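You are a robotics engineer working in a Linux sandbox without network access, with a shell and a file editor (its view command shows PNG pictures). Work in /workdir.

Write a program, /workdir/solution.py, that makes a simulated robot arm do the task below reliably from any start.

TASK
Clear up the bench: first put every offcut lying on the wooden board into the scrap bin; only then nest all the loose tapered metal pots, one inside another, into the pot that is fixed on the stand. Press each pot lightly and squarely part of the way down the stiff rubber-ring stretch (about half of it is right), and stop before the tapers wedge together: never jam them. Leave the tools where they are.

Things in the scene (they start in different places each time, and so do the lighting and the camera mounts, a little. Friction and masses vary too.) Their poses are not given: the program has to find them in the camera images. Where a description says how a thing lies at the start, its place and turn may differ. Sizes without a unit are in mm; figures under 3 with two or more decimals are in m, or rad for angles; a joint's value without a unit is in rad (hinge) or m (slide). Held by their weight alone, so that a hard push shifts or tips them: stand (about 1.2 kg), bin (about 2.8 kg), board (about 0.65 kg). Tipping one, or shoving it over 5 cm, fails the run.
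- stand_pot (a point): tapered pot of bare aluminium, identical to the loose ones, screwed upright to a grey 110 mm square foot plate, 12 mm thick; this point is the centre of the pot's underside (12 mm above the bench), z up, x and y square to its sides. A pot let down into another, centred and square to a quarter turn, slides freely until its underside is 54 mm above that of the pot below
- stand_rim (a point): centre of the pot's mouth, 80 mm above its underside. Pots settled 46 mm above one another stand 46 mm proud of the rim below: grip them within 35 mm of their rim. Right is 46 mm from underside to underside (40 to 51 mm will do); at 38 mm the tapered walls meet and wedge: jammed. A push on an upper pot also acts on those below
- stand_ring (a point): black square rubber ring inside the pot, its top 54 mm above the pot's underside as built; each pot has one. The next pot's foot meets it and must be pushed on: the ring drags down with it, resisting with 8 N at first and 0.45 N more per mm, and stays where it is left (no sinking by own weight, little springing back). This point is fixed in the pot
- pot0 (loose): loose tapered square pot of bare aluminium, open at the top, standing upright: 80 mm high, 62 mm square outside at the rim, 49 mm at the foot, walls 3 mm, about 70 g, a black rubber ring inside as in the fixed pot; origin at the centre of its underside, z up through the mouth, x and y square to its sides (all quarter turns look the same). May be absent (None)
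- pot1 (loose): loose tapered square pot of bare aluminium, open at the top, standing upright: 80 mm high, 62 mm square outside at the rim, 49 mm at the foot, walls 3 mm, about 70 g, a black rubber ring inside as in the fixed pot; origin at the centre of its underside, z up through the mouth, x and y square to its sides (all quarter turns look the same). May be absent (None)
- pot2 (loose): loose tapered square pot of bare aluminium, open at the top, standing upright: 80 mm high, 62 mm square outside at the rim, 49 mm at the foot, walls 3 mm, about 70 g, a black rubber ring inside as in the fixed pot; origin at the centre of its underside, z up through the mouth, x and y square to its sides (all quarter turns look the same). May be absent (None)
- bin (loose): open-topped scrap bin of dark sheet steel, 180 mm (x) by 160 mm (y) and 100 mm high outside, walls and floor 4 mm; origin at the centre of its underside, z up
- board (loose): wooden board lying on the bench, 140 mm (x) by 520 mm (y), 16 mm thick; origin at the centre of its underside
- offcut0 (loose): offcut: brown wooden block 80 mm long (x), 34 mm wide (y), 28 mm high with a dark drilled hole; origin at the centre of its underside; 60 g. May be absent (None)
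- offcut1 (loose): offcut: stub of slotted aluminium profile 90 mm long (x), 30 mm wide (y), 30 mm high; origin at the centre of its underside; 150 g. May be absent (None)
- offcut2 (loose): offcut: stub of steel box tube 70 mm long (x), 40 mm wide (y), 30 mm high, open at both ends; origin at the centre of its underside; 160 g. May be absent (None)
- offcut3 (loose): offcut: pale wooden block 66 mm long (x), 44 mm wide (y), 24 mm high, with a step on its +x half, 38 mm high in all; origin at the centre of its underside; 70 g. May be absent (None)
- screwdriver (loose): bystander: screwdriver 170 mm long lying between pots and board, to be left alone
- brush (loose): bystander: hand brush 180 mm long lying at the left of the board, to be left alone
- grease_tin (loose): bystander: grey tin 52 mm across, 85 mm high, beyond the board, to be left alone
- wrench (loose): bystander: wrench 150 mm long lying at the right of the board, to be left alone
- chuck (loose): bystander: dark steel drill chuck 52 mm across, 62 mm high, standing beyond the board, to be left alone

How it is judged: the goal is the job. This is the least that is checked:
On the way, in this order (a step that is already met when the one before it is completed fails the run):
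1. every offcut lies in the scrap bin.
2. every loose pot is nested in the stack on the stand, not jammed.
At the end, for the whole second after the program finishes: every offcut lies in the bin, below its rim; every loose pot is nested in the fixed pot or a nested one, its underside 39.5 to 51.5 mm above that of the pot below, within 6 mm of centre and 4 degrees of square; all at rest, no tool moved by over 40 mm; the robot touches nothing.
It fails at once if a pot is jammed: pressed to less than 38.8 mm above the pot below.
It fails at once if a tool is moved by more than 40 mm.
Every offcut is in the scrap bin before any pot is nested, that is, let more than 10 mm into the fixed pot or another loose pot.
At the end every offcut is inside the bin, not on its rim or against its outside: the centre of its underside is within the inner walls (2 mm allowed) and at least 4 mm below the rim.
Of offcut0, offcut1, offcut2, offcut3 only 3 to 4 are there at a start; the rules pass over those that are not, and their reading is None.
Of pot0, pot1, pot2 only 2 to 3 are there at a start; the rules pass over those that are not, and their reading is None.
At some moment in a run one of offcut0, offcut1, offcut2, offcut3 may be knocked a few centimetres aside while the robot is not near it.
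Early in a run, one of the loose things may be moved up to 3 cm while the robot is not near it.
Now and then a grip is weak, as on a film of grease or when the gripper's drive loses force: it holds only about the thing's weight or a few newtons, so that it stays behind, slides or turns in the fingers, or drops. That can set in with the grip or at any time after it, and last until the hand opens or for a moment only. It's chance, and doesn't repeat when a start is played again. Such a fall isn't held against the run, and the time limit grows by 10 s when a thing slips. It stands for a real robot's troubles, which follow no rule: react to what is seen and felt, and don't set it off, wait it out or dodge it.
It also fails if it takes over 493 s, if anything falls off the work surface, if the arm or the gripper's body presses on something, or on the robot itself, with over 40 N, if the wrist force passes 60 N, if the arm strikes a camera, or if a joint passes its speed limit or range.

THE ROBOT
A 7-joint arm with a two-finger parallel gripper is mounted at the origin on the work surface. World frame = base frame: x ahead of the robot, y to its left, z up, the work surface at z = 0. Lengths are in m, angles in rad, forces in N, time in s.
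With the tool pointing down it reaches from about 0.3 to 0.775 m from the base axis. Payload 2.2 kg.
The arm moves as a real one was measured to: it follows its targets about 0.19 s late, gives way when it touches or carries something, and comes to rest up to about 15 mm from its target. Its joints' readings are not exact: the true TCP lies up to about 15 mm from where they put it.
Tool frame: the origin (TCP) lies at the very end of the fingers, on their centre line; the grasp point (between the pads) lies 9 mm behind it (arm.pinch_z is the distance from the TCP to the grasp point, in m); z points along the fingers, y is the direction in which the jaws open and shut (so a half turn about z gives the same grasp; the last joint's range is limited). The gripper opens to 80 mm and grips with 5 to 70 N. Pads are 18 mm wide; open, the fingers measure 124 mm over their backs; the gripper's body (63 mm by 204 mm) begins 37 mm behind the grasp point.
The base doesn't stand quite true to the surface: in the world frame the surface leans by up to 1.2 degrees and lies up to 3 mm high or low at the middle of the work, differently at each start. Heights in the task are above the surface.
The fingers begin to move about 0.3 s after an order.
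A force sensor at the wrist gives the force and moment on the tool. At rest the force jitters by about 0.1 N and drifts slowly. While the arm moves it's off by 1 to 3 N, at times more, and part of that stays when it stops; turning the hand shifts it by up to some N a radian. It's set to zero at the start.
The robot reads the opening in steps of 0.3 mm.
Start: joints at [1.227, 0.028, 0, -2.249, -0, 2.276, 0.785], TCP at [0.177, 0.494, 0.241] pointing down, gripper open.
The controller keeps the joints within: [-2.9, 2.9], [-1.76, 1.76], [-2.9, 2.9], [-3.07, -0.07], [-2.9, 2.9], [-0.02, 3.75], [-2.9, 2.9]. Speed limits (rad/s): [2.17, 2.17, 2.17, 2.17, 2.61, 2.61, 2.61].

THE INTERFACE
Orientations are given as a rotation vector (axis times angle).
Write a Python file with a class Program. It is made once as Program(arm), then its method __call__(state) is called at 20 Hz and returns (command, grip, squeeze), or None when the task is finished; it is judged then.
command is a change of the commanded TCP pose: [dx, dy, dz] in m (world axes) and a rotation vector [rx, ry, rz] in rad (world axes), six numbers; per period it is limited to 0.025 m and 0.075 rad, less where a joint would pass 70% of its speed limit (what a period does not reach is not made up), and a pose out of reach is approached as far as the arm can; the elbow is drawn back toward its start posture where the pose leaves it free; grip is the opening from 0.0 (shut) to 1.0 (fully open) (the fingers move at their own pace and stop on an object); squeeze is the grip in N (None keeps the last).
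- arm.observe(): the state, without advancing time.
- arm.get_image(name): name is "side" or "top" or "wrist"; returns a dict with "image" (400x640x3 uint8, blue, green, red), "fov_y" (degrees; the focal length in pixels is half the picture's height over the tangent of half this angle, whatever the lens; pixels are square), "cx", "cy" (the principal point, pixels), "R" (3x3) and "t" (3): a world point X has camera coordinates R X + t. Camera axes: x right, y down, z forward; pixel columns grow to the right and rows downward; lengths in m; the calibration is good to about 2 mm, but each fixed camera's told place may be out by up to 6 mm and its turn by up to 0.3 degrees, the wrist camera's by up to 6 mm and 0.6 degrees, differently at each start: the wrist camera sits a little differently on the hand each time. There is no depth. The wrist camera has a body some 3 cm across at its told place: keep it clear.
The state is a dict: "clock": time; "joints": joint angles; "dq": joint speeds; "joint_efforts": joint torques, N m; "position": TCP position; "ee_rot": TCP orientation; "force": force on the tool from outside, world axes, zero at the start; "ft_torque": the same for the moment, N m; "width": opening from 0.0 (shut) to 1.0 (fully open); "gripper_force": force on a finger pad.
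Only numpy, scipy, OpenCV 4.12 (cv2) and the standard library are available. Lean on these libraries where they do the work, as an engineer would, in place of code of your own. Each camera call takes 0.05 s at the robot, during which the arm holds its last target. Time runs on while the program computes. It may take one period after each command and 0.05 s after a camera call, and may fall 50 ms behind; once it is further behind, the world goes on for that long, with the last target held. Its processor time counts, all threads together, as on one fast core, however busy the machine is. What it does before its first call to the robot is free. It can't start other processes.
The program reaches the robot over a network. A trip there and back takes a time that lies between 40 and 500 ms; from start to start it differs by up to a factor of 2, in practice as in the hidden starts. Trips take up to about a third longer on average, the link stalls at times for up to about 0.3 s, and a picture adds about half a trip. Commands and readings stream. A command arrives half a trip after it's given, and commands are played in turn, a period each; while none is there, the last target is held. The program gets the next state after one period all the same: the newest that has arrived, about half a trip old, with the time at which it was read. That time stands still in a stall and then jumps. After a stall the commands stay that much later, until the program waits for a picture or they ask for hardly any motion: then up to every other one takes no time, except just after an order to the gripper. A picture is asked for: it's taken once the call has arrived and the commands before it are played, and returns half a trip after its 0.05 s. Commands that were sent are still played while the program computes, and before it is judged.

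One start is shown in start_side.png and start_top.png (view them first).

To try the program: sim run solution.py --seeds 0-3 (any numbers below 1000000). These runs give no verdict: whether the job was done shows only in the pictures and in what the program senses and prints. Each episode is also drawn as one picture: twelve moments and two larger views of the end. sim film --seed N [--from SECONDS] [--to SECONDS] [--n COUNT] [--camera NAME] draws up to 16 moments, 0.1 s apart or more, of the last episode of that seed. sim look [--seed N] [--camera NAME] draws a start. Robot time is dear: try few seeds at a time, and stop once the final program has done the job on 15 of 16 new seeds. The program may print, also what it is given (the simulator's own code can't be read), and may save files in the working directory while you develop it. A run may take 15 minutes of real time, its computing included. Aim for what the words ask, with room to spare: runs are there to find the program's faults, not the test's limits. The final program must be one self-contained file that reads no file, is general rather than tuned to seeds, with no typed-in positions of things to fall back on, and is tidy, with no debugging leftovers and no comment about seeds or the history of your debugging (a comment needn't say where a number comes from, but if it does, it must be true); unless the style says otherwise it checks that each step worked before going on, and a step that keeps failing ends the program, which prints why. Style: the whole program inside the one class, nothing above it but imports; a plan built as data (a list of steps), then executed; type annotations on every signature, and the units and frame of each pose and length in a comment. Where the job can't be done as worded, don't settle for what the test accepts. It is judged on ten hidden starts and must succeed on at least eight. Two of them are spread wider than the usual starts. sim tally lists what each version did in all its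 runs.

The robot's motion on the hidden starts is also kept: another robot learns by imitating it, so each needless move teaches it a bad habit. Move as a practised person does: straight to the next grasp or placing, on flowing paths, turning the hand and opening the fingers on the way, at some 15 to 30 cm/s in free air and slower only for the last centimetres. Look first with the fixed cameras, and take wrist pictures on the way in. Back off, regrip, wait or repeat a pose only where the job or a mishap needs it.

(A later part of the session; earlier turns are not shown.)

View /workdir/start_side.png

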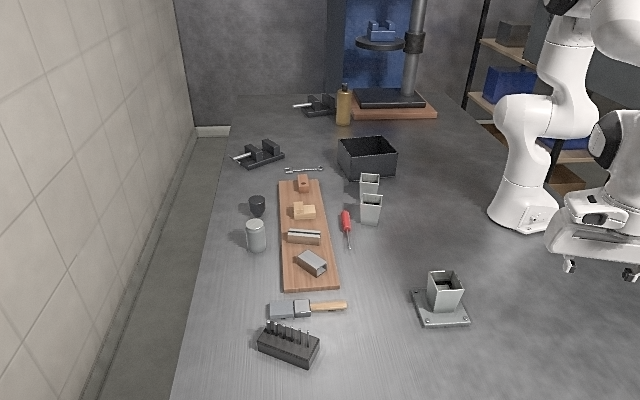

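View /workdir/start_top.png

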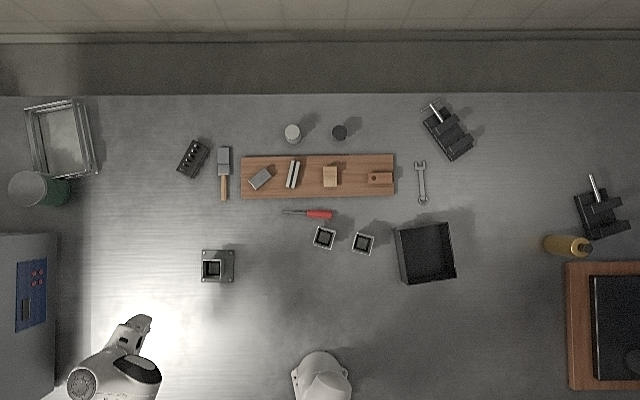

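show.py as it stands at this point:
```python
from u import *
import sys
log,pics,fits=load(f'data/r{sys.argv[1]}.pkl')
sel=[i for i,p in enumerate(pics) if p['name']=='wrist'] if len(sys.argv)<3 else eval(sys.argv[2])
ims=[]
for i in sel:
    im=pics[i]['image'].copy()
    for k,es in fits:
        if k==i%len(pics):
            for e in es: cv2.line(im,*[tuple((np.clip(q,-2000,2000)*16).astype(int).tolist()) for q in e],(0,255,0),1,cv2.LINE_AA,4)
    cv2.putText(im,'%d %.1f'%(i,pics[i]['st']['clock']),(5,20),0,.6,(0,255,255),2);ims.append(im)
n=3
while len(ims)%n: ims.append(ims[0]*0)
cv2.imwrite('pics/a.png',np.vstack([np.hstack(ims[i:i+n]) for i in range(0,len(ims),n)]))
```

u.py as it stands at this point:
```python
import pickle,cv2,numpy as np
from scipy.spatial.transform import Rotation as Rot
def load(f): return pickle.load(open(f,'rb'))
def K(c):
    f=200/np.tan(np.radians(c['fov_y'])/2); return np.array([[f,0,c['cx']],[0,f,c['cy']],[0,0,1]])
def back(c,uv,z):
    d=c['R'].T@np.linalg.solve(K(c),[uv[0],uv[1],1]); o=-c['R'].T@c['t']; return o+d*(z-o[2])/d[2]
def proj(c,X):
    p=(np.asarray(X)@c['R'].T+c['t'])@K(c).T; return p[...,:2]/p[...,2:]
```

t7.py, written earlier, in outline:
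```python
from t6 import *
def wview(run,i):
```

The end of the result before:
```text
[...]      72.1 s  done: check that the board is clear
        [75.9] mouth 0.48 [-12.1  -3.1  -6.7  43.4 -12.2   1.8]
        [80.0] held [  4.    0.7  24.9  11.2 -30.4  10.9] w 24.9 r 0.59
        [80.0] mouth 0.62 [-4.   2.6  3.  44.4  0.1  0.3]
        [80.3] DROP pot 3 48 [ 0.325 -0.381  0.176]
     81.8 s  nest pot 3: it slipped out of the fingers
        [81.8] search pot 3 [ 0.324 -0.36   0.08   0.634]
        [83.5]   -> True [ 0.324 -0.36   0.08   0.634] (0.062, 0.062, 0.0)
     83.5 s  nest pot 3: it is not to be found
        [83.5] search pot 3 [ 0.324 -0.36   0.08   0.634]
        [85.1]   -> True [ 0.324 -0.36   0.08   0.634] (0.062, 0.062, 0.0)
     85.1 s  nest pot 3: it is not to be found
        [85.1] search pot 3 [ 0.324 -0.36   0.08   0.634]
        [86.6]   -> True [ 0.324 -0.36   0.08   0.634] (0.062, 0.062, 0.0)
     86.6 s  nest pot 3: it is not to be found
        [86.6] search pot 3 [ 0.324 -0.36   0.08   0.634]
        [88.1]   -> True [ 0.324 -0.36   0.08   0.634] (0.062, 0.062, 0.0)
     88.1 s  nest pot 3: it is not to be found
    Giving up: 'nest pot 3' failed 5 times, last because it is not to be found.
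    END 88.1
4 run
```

```bash
cd /workdir && python3 show.py 44 && cp pics/a.png pics/b.png && python3 show.py 45
```

View /workdir/pics/b.png

View /workdir/pics/a.png

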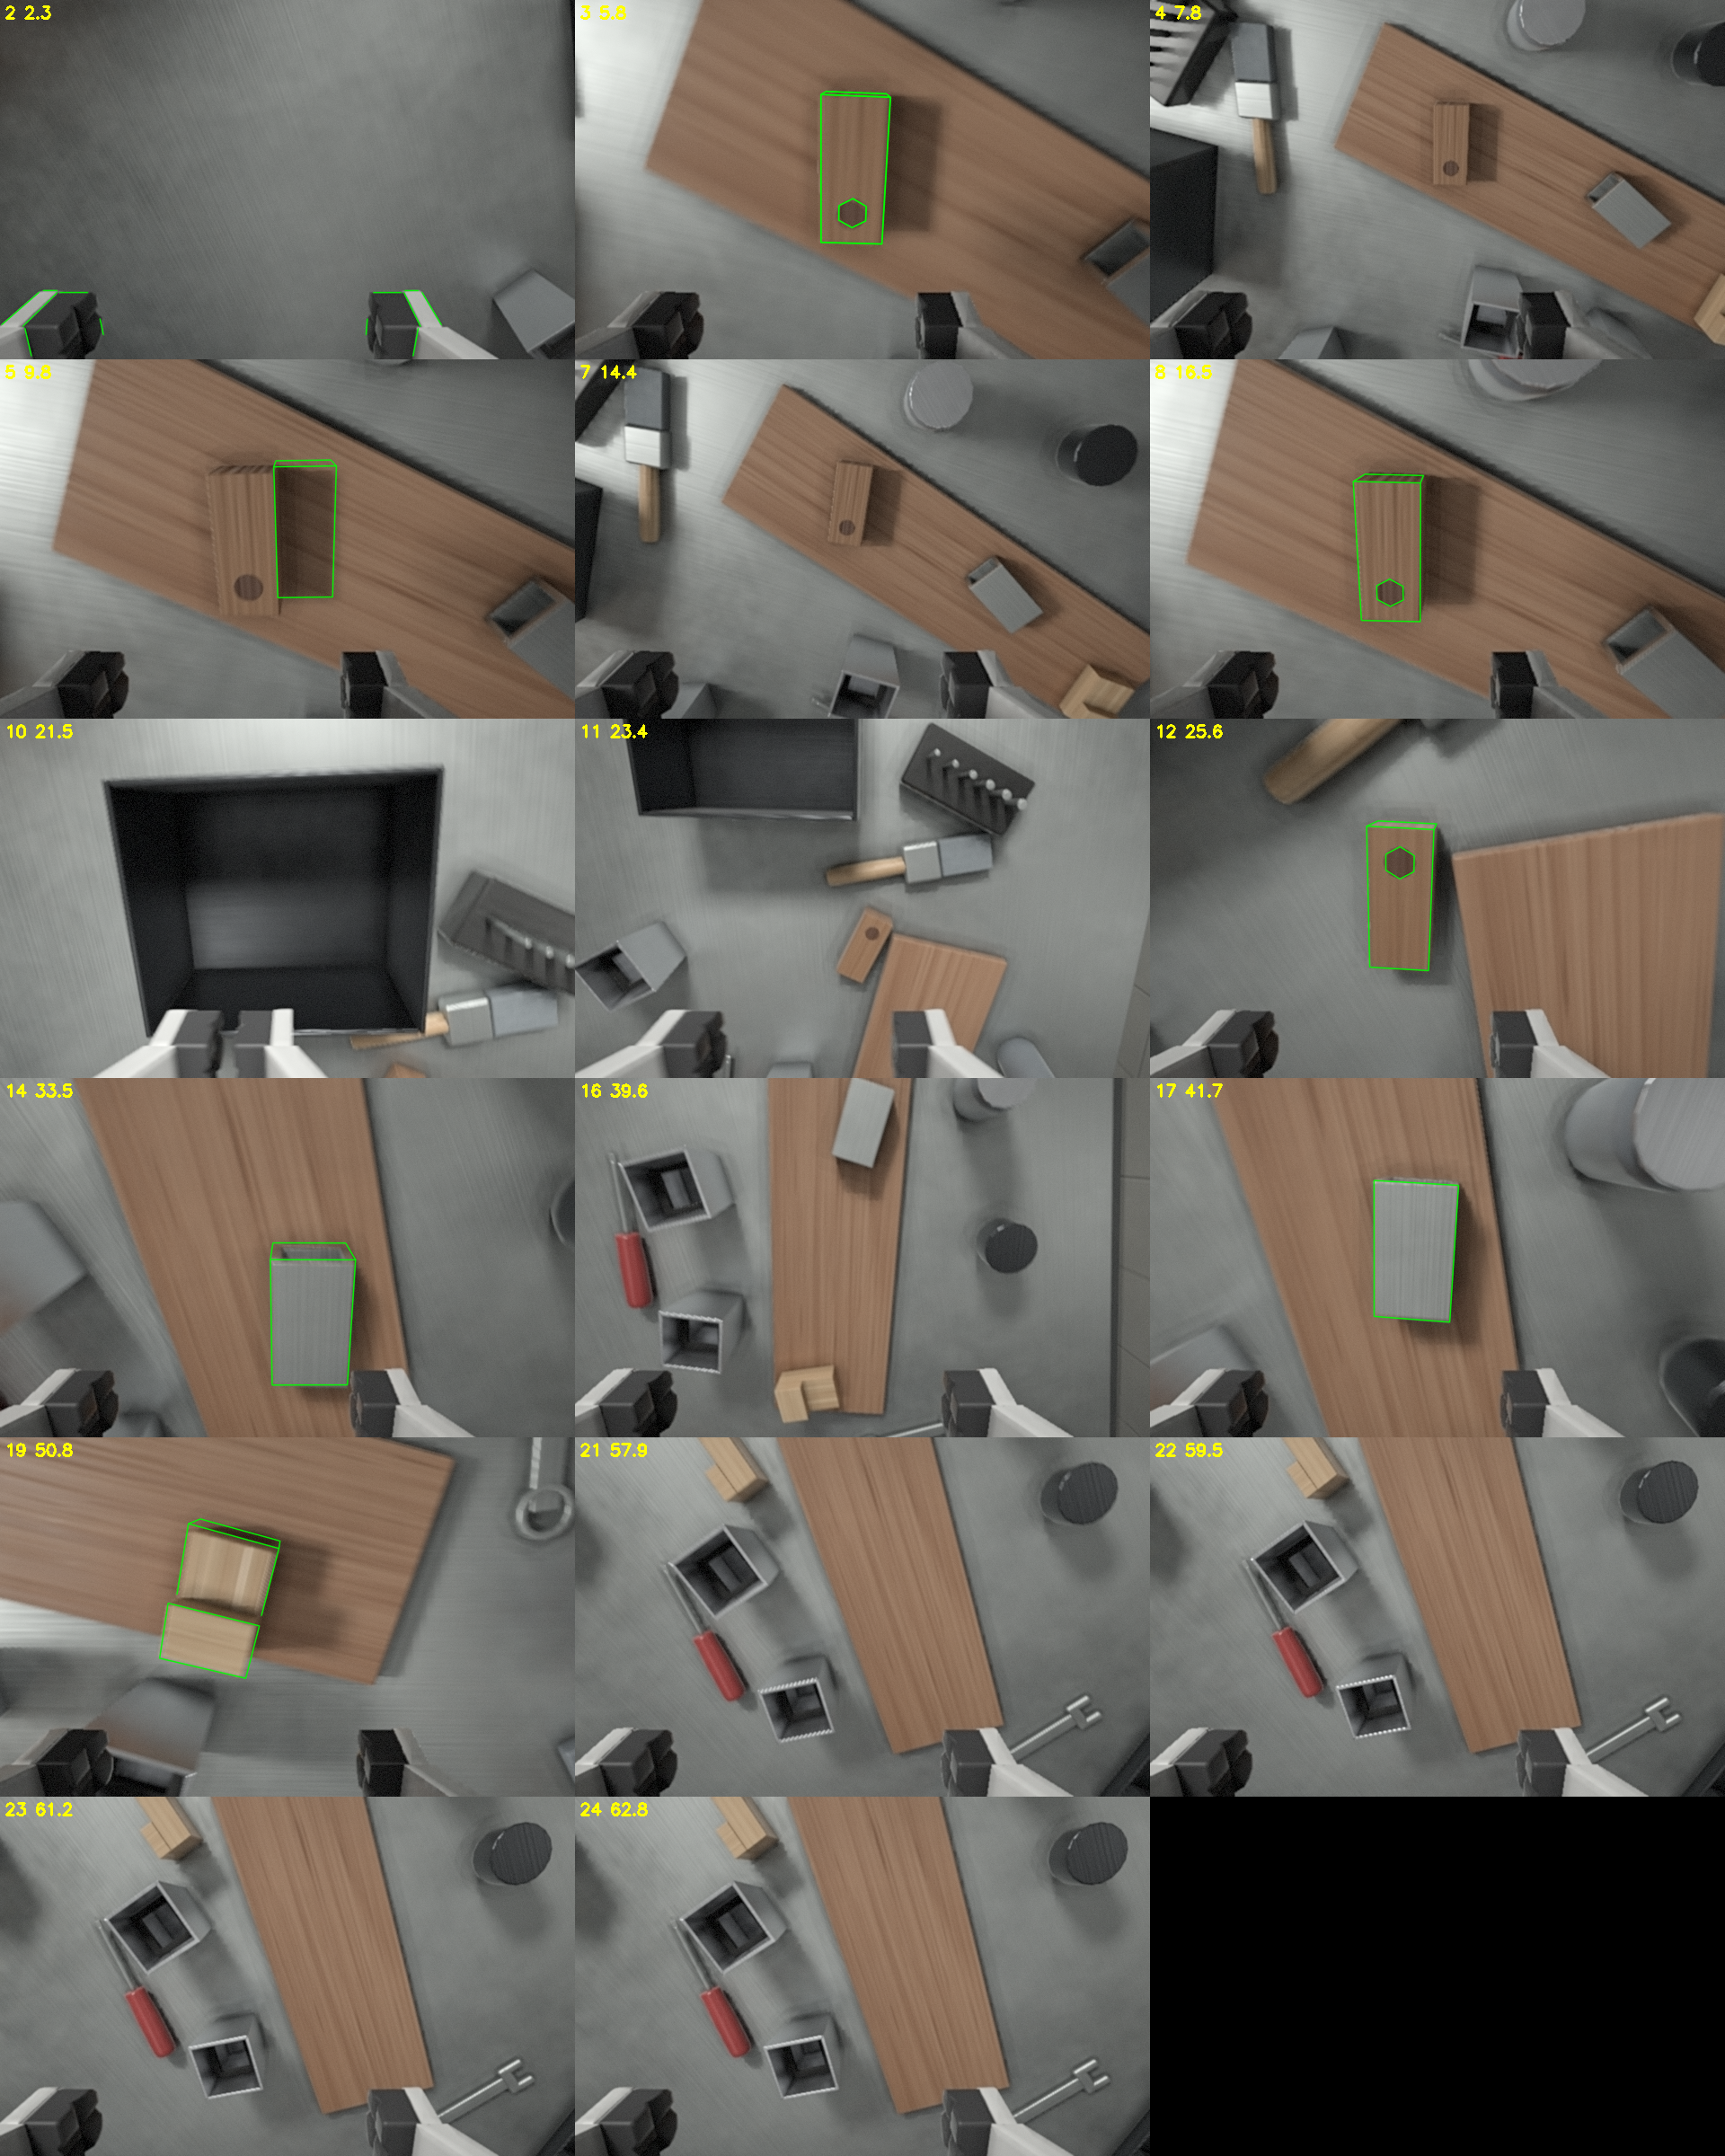

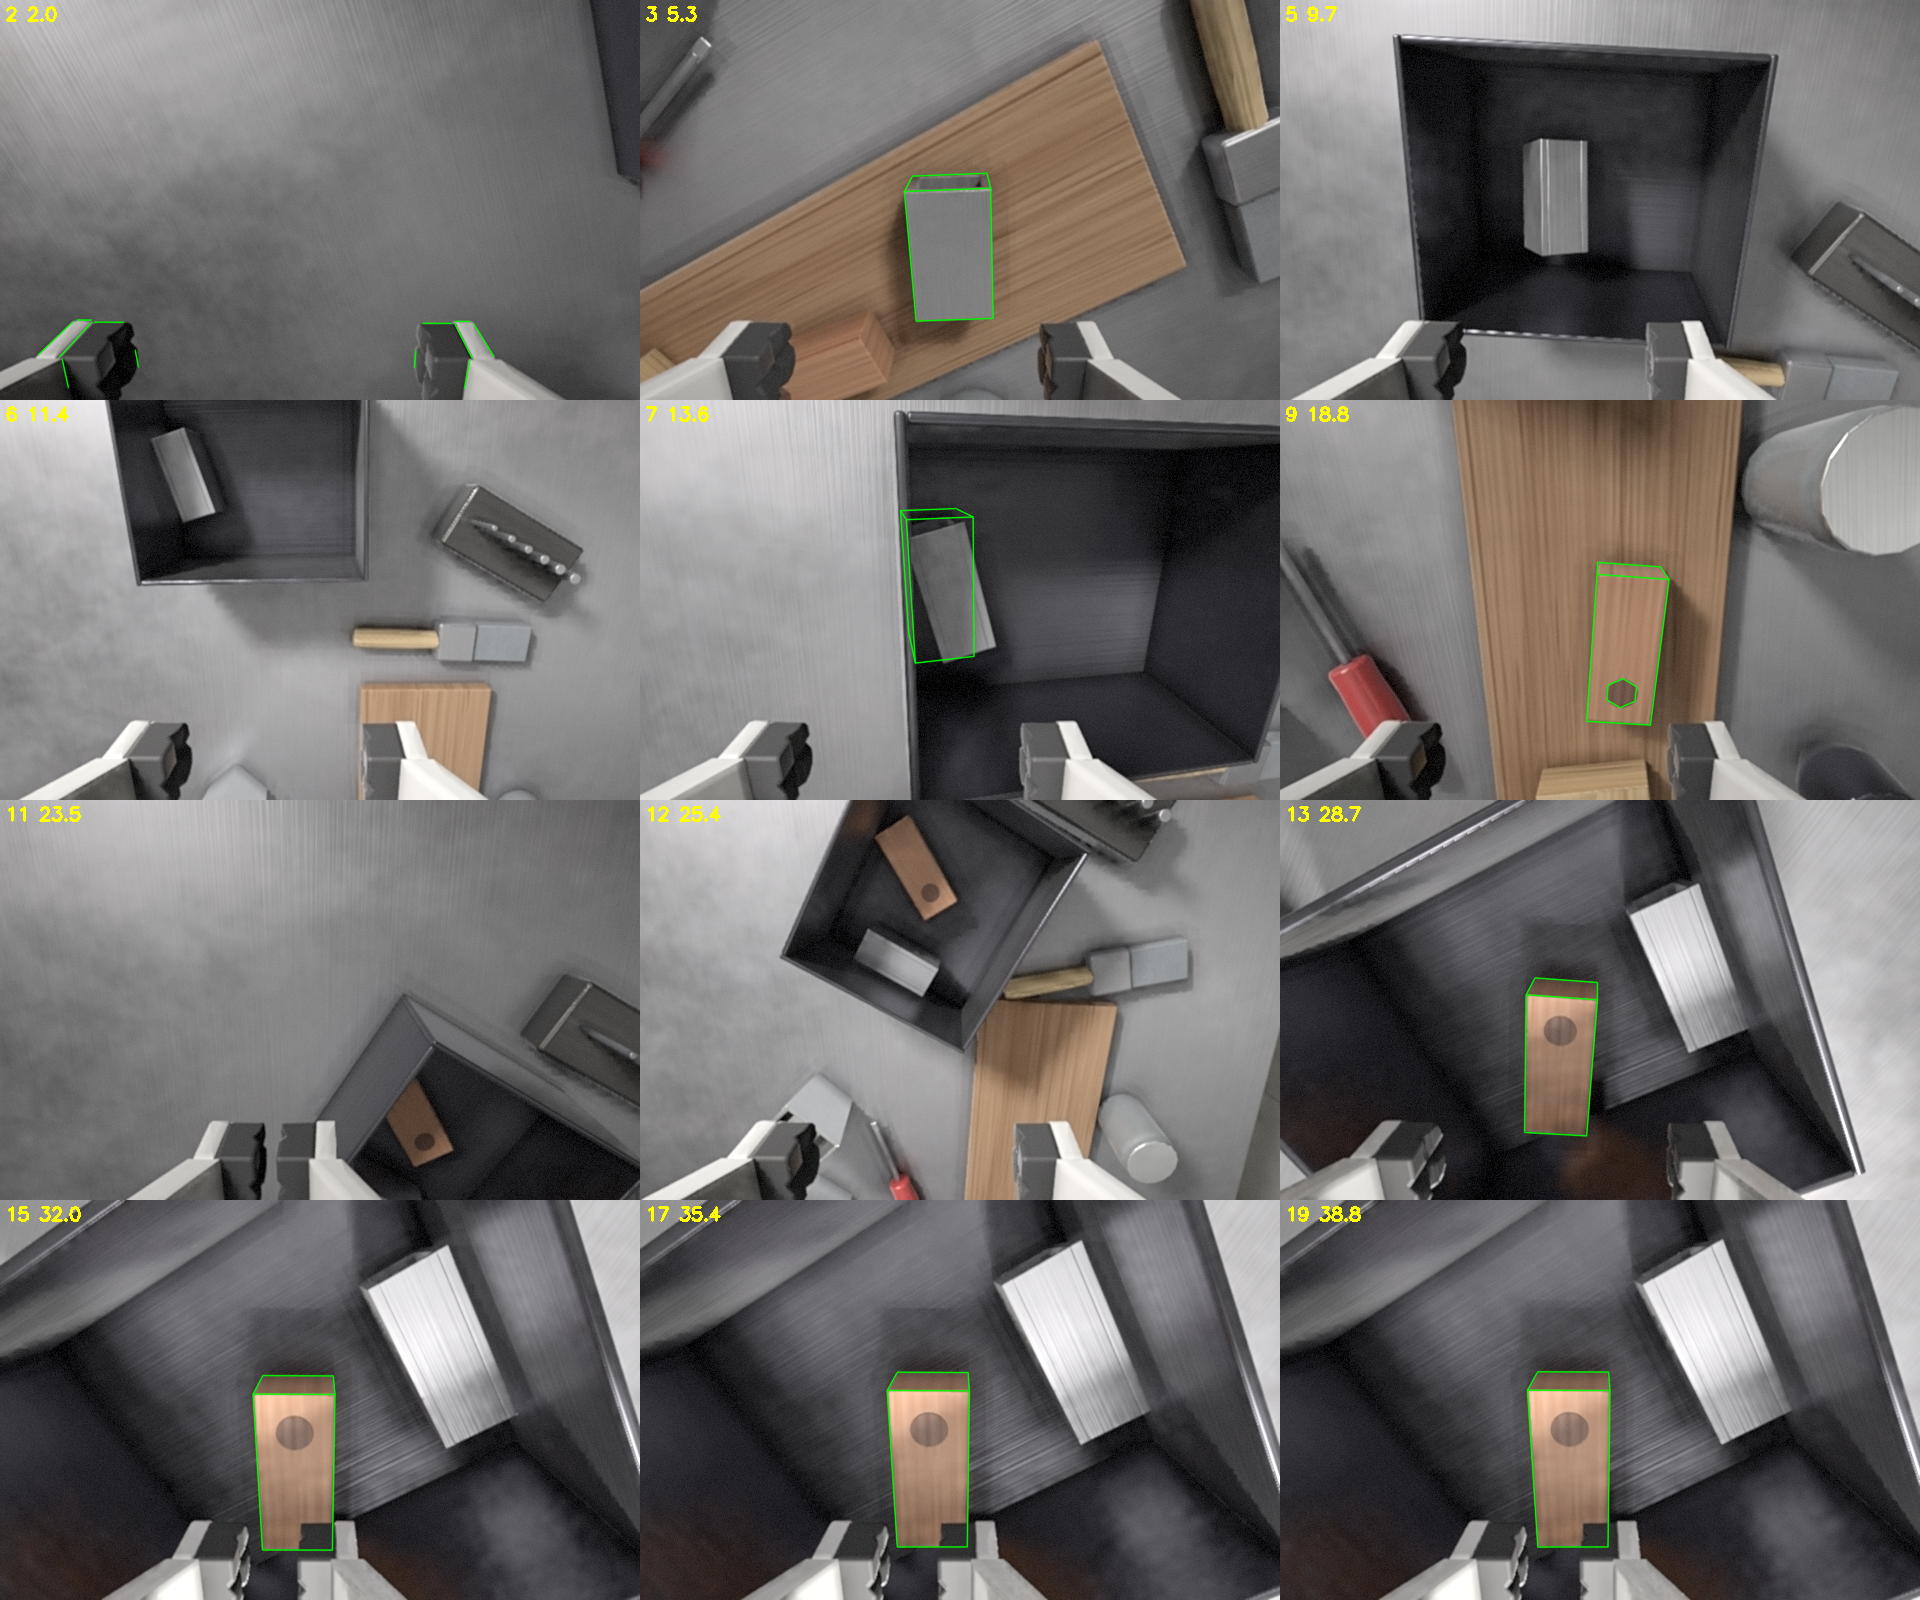

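```bash
cd /workdir && python3 - <<'E'
from u import *
for r in (46,47):
    log,pics,fits=load(f'data/r{r}.pkl')
    print([(i,p['name'][0],round(p['st']['clock'])) for i,p in enumerate(pics)])
E
python3 show.py 47 "[i for i,p in enumerate(pics) if p['st']['clock']>39 and p['name']=='wrist'][:11]+[-2]" && cp pics/a.png pics/b.png && python3 show.py 46 "[-9,-8,-7,-6,-2,-1]"
```

View /workdir/pics/b.png

View /workdir/pics/a.png

```text
[(0, 't', 0), (1, 's', 1), (2, 'w', 2), (3, 'w', 6), (4, 't', 8), (5, 'w', 12), (6, 'w', 15), (7, 't', 17), (8, 'w', 19), (9, 'w', 24), (10, 't', 26), (11, 'w', 29), (12, 'w', 31), (13, 'w', 33), (14, 't', 34), (15, 'w', 37), (16, 'w', 41), (17, 't', 43), (18, 'w', 48), (19, 'w', 50), (20, 't', 52), (21, 'w', 54), (22, 't', 56), (23, 'w', 59), (24, 'w', 63), (25, 'w', 65), (26, 'w', 66), (27, 'w', 68), (28, 'w', 69), (29, 't', 70), (30, 's', 71)]
[(0, 't', 1), (1, 's', 1), (2, 'w', 3), (3, 'w', 6), (4, 't', 8), (5, 'w', 11), (6, 'w', 13), (7, 'w', 16), (8, 't', 18), (9, 'w', 23), (10, 'w', 25), (11, 't', 27), (12, 'w', 33), (13, 't', 35), (14, 'w', 40), (15, 'w', 42), (16, 't', 44), (17, 'w', 51), (18, 'w', 53), (19, 'w', 55), (20, 'w', 58), (21, 'w', 60), (22, 't', 62), (23, 'w', 65), (24, 't', 67), (25, 't', 72), (26, 'w', 76), (27, 'w', 80), (28, 'w', 84), (29, 'w', 85), (30, 'w', 87), (31, 'w', 88), (32, 't', 89), (33, 's', 90)]
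```

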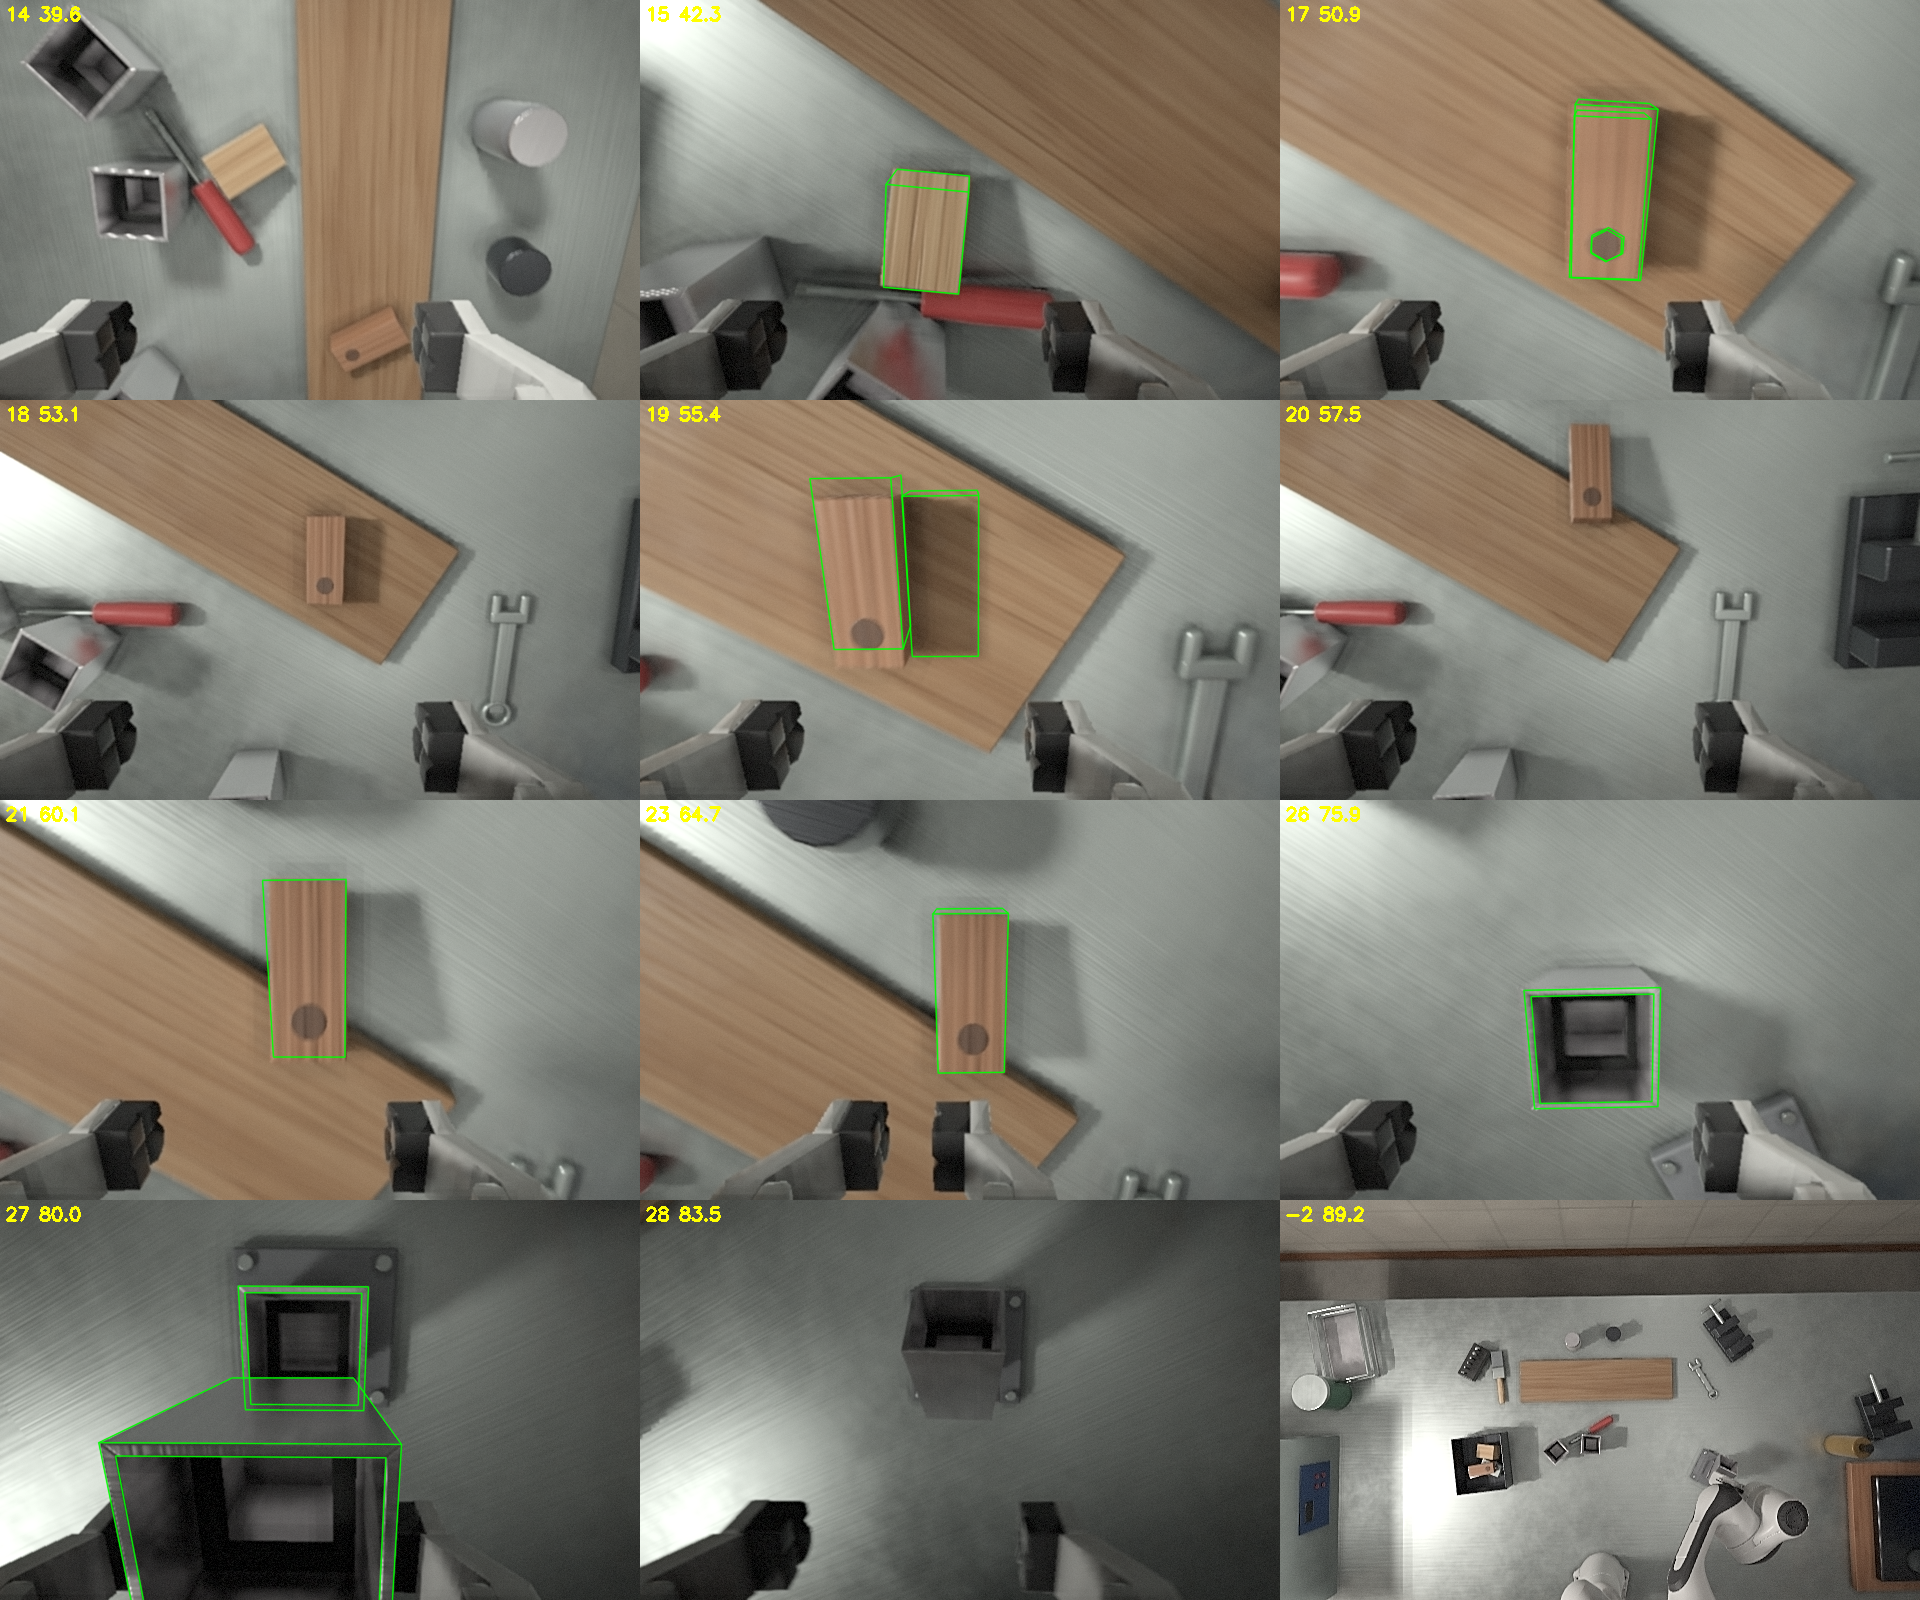

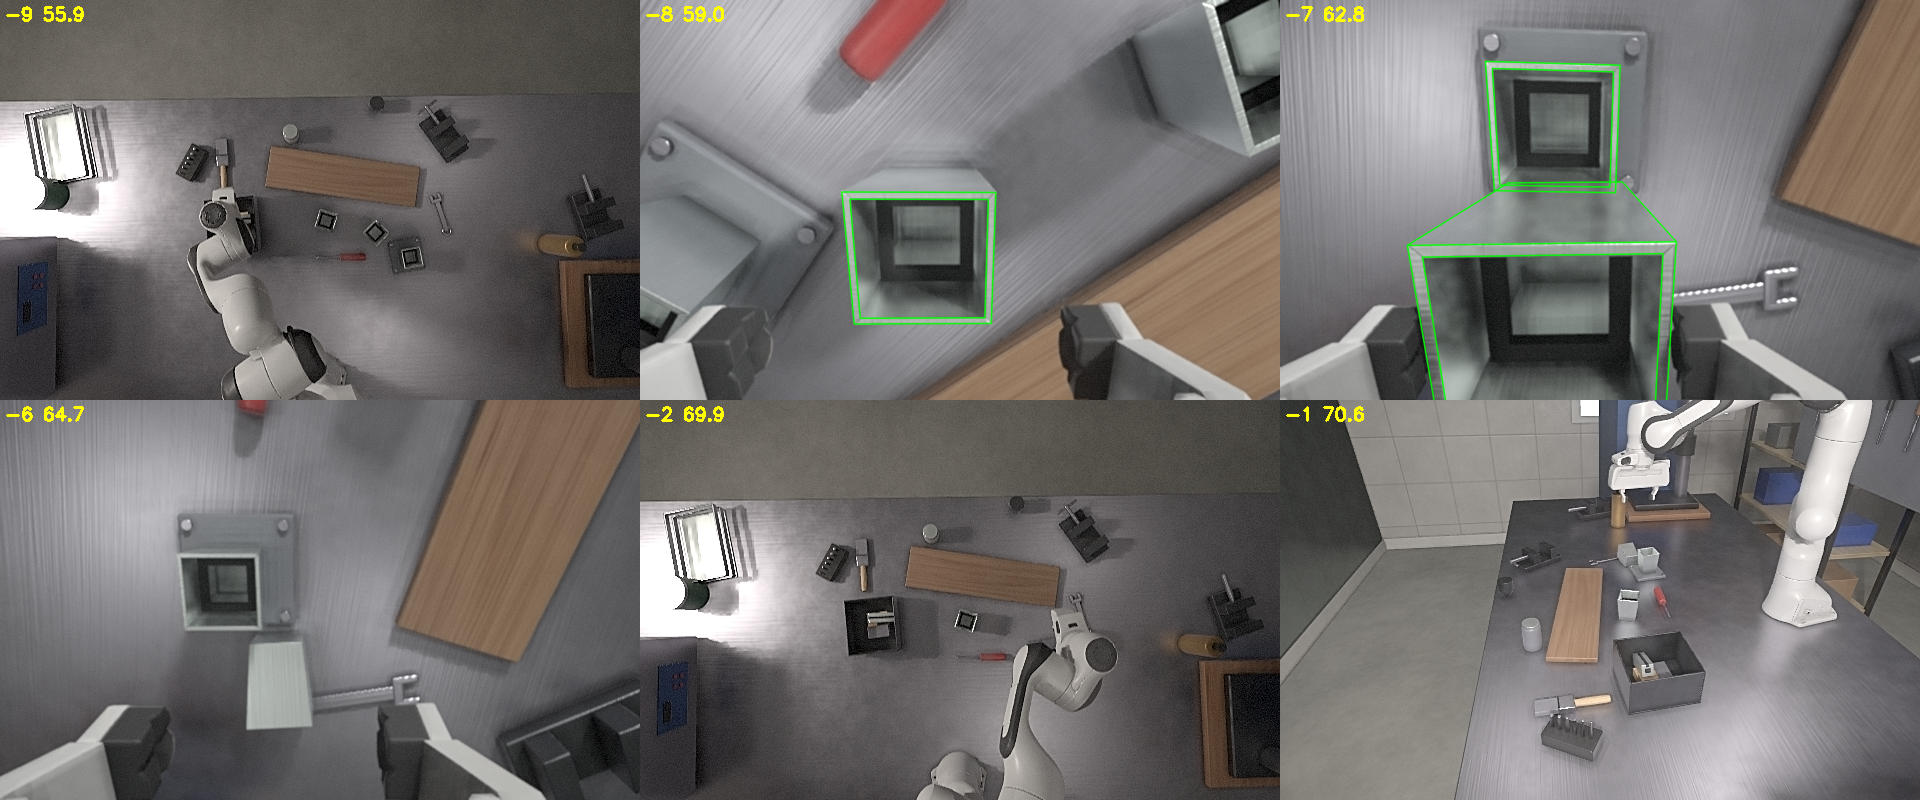

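```bash
cd /workdir && export OMP_NUM_THREADS=1 OPENBLAS_NUM_THREADS=1 && cat > grips.py <<'E'
from u import *
import sys
for run in sys.argv[1:]:
    log,pics,fits=load(f'data/r{run}.pkl');cur=[];out=[]
    for l in log+[dict(g=1)]:
        if l['g']==0: cur.append(l)
        elif cur:
            h=[(x['clock'],x['width']*80,x['gripper_force']) for x in cur];k=[i for i,x in enumerate(h) if x[2]>.1]
            if k:
                h=np.array(h[k[0]+3:])
                if len(h): out.append('%.0fs w%.1f-%.1f f%.0f-%.0f'%(h[0,0],h[:,1].max(),h[:,1].min(),h[:,2].max(),h[:,2].min())+(' <<<' if np.ptp(h[:,1])>.7 or h[:,2].min()<45 else ''))
            cur=[]
    print(run,' | '.join(out))
E
python3 grips.py 1 2 3 4 5 6 7 40 41 42 43; sim tally | tail -4
```

```bash
cd /workdir && export OMP_NUM_THREADS=1 OPENBLAS_NUM_THREADS=1 && cat > t12.py <<'E'
from t7 import *
# true and best false rating of the drilled block in hover pictures
cases=[(1,10),(2,3),(5,3),(3,10),(6,10),(7,3),(40,3),(41,10),(42,8),(43,8),(44,3),(44,5),(44,8),(45,9),(47,17),(47,19)]
if __name__=='__main__':
  ims=[]
  for run,i in cases:
    v,h=wview(run,i);name='drilled block';sh=p.offcut_shapes[name];rate=p.offcut_rater(v,name,sh)
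    g=np.r_[h[:2],h[2]-.098,h[3],0,0]
    poses=p.lattice(g,(.06,.06,0,np.pi),(.004,.004,0,.16))
    pk=p.peaks(rate,poses,(.004,.004,.008,.16),(2.5,1.5,1.,.7),3,.022)
    im=v.im.copy();o=[]
    for k,(r,q) in enumerate(pk):
        q2=p.polish(v,sh,q,(.01,.01,.005,.1,.02,.02));o.append((r,rate(q2[None],.7)[0],rate(q2[None],1.5)[0]));draw(im,v,sh,q2,1,(0,255,0) if k==0 else (0,0,255))
    print(run,i,*np.array(o));ims.append(im[:,100:540])
  cv2.imwrite('pics/a.png',np.vstack([np.hstack(ims[i:i+4]) for i in range(0,16,4)]))
E
python3 t12.py
```

View /workdir/pics/a.png

```text
1 8s w43.5-43.5 f50-50 | 17s w39.5-39.5 f50-50 | 25s w29.4-29.4 f50-50 | 34s w33.4-33.4 f50-50 | 43s w60.1-60.1 f50-49 | 60s w59.8-58.8 f50-28 <<< | 81s w60.1-59.8 f50-49
2 7s w33.4-33.4 f50-50 | 16s w29.4-29.4 f50-50 | 23s w39.5-39.5 f50-50 | 31s w59.8-59.1 f50-49 <<< | 46s w59.8-59.8 f50-49 | 82s w59.6-59.6 f50-49
3 7s w39.7-39.7 f50-50 | 17s w29.4-29.4 f50-50 | 24s w56.8-43.5 f50-0 <<< | 31s w33.2-33.2 f50-50 | 38s w60.1-60.1 f50-49 | 51s w59.8-59.8 f50-49
4 8s w29.7-29.7 f50-50 | 18s w39.5-39.5 f50-50 | 27s w43.5-43.5 f50-50 | 36s w59.8-59.1 f50-49 <<< | 53s w59.8-59.1 f50-49 <<<
5 7s w33.7-33.7 f50-50 | 14s w39.5-39.5 f50-50 | 21s w29.4-29.4 f50-50 | 31s w59.8-59.8 f50-49 | 46s w59.8-59.8 f50-49 | 79s w60.3-60.3 f50-50
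6 8s w30.7-30.7 f49-48 | 17s w43.5-43.5 f50-50 | 26s w39.7-39.5 f50-9 <<< | 36s w33.4-33.4 f50-50 | 46s w59.8-59.8 f50-49 | 68s w60.1-59.8 f50-49 | 95s w59.8-59.8 f50-49
7 6s w33.4-33.4 f50-50 | 16s w29.7-29.7 f50-50 | 24s w43.5-43.5 f50-50 | 31s w39.5-39.5 f50-50 | 38s w60.1-60.1 f50-49 | 53s w60.1-58.6 f50-49 <<<
40 8s w33.4-33.4 f50-50 | 19s w39.5-39.5 f50-50 | 28s w43.5-43.5 f50-50 | 36s w59.6-59.6 f50-49 | 51s w59.6-59.6 f50-49 | 68s w59.6-59.6 f50-49
41 6s w39.5-39.5 f50-50 | 14s w43.5-43.5 f50-50 | 21s w29.7-29.7 f50-50 | 29s w33.7-33.7 f50-50 | 38s w59.8-59.8 f50-49 | 52s w60.1-60.1 f50-49
42 7s w29.7-29.7 f49-49 | 16s w43.5-43.5 f50-50 | 25s w33.4-33.4 f50-50 | 34s w39.5-39.5 f50-50 | 46s w59.8-59.8 f50-49 | 61s w59.8-59.8 f50-49 | 80s w60.1-60.1 f50-49
43 8s w43.5-43.5 f50-16 <<< | 17s w39.5-39.5 f50-50 | 26s w33.7-33.7 f50-50 | 36s w59.8-59.8 f50-49 | 52s w59.8-59.8 f50-49
version 7, dev.py: 4 runs, on seeds 2,5-7; peak wrist force 18 N, highest fall 33 mm
version 8, dev.py: 4 runs, on seeds 40-43; peak wrist force 13 N, highest fall 38 mm
version 9, dev.py: 4 runs, on seeds 44-47; peak wrist force 27 N, highest fall 124 mm
The program as it stands hasn't run.
```

```text
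1 10 [0.49 0.55 0.57] [0.38 0.36 0.38] [0.34 0.33 0.35]
2 3 [0.53 0.59 0.62] [0.38 0.37 0.4 ] [0.3  0.27 0.29]
5 3 [0.49 0.53 0.57] [0.31 0.29 0.34] [0.3  0.29 0.34]
3 10 [0.49 0.5  0.53] [0.34 0.32 0.35] [0.33 0.29 0.33]
6 10 [0.43 0.4  0.47] [0.34 0.27 0.3 ] [0.29 0.24 0.31]
7 3 [0.5  0.52 0.55] [0.32 0.31 0.32] [0.26 0.24 0.28]
40 3 [0.48 0.56 0.59] [0.34 0.33 0.35] [0.32 0.29 0.31]
41 10 [0.51 0.54 0.57] [0.32 0.31 0.33] [0.23 0.2  0.24]
42 8 [0.42 0.42 0.44] [0.28 0.27 0.28] [0.25 0.24 0.25]
43 8 [0.41 0.53 0.57] [0.3  0.29 0.34] [0.28 0.28 0.31]
44 3 [0.4  0.37 0.44] [0.29 0.29 0.33] [0.27 0.23 0.28]
44 5 [0.42 0.43 0.47] [0.3  0.31 0.36] [0.28 0.28 0.32]
44 8 [0.42 0.43 0.45] [0.31 0.3  0.37] [0.3  0.29 0.32]
45 9 [0.49 0.57 0.6 ] [0.38 0.36 0.4 ] [0.33 0.3  0.34]
47 17 [0.4  0.39 0.45] [0.27 0.26 0.31] [0.23 0.22 0.26]
47 19 [0.48 0.48 0.53] [0.27 0.24 0.28] [0.23 0.19 0.25]
```

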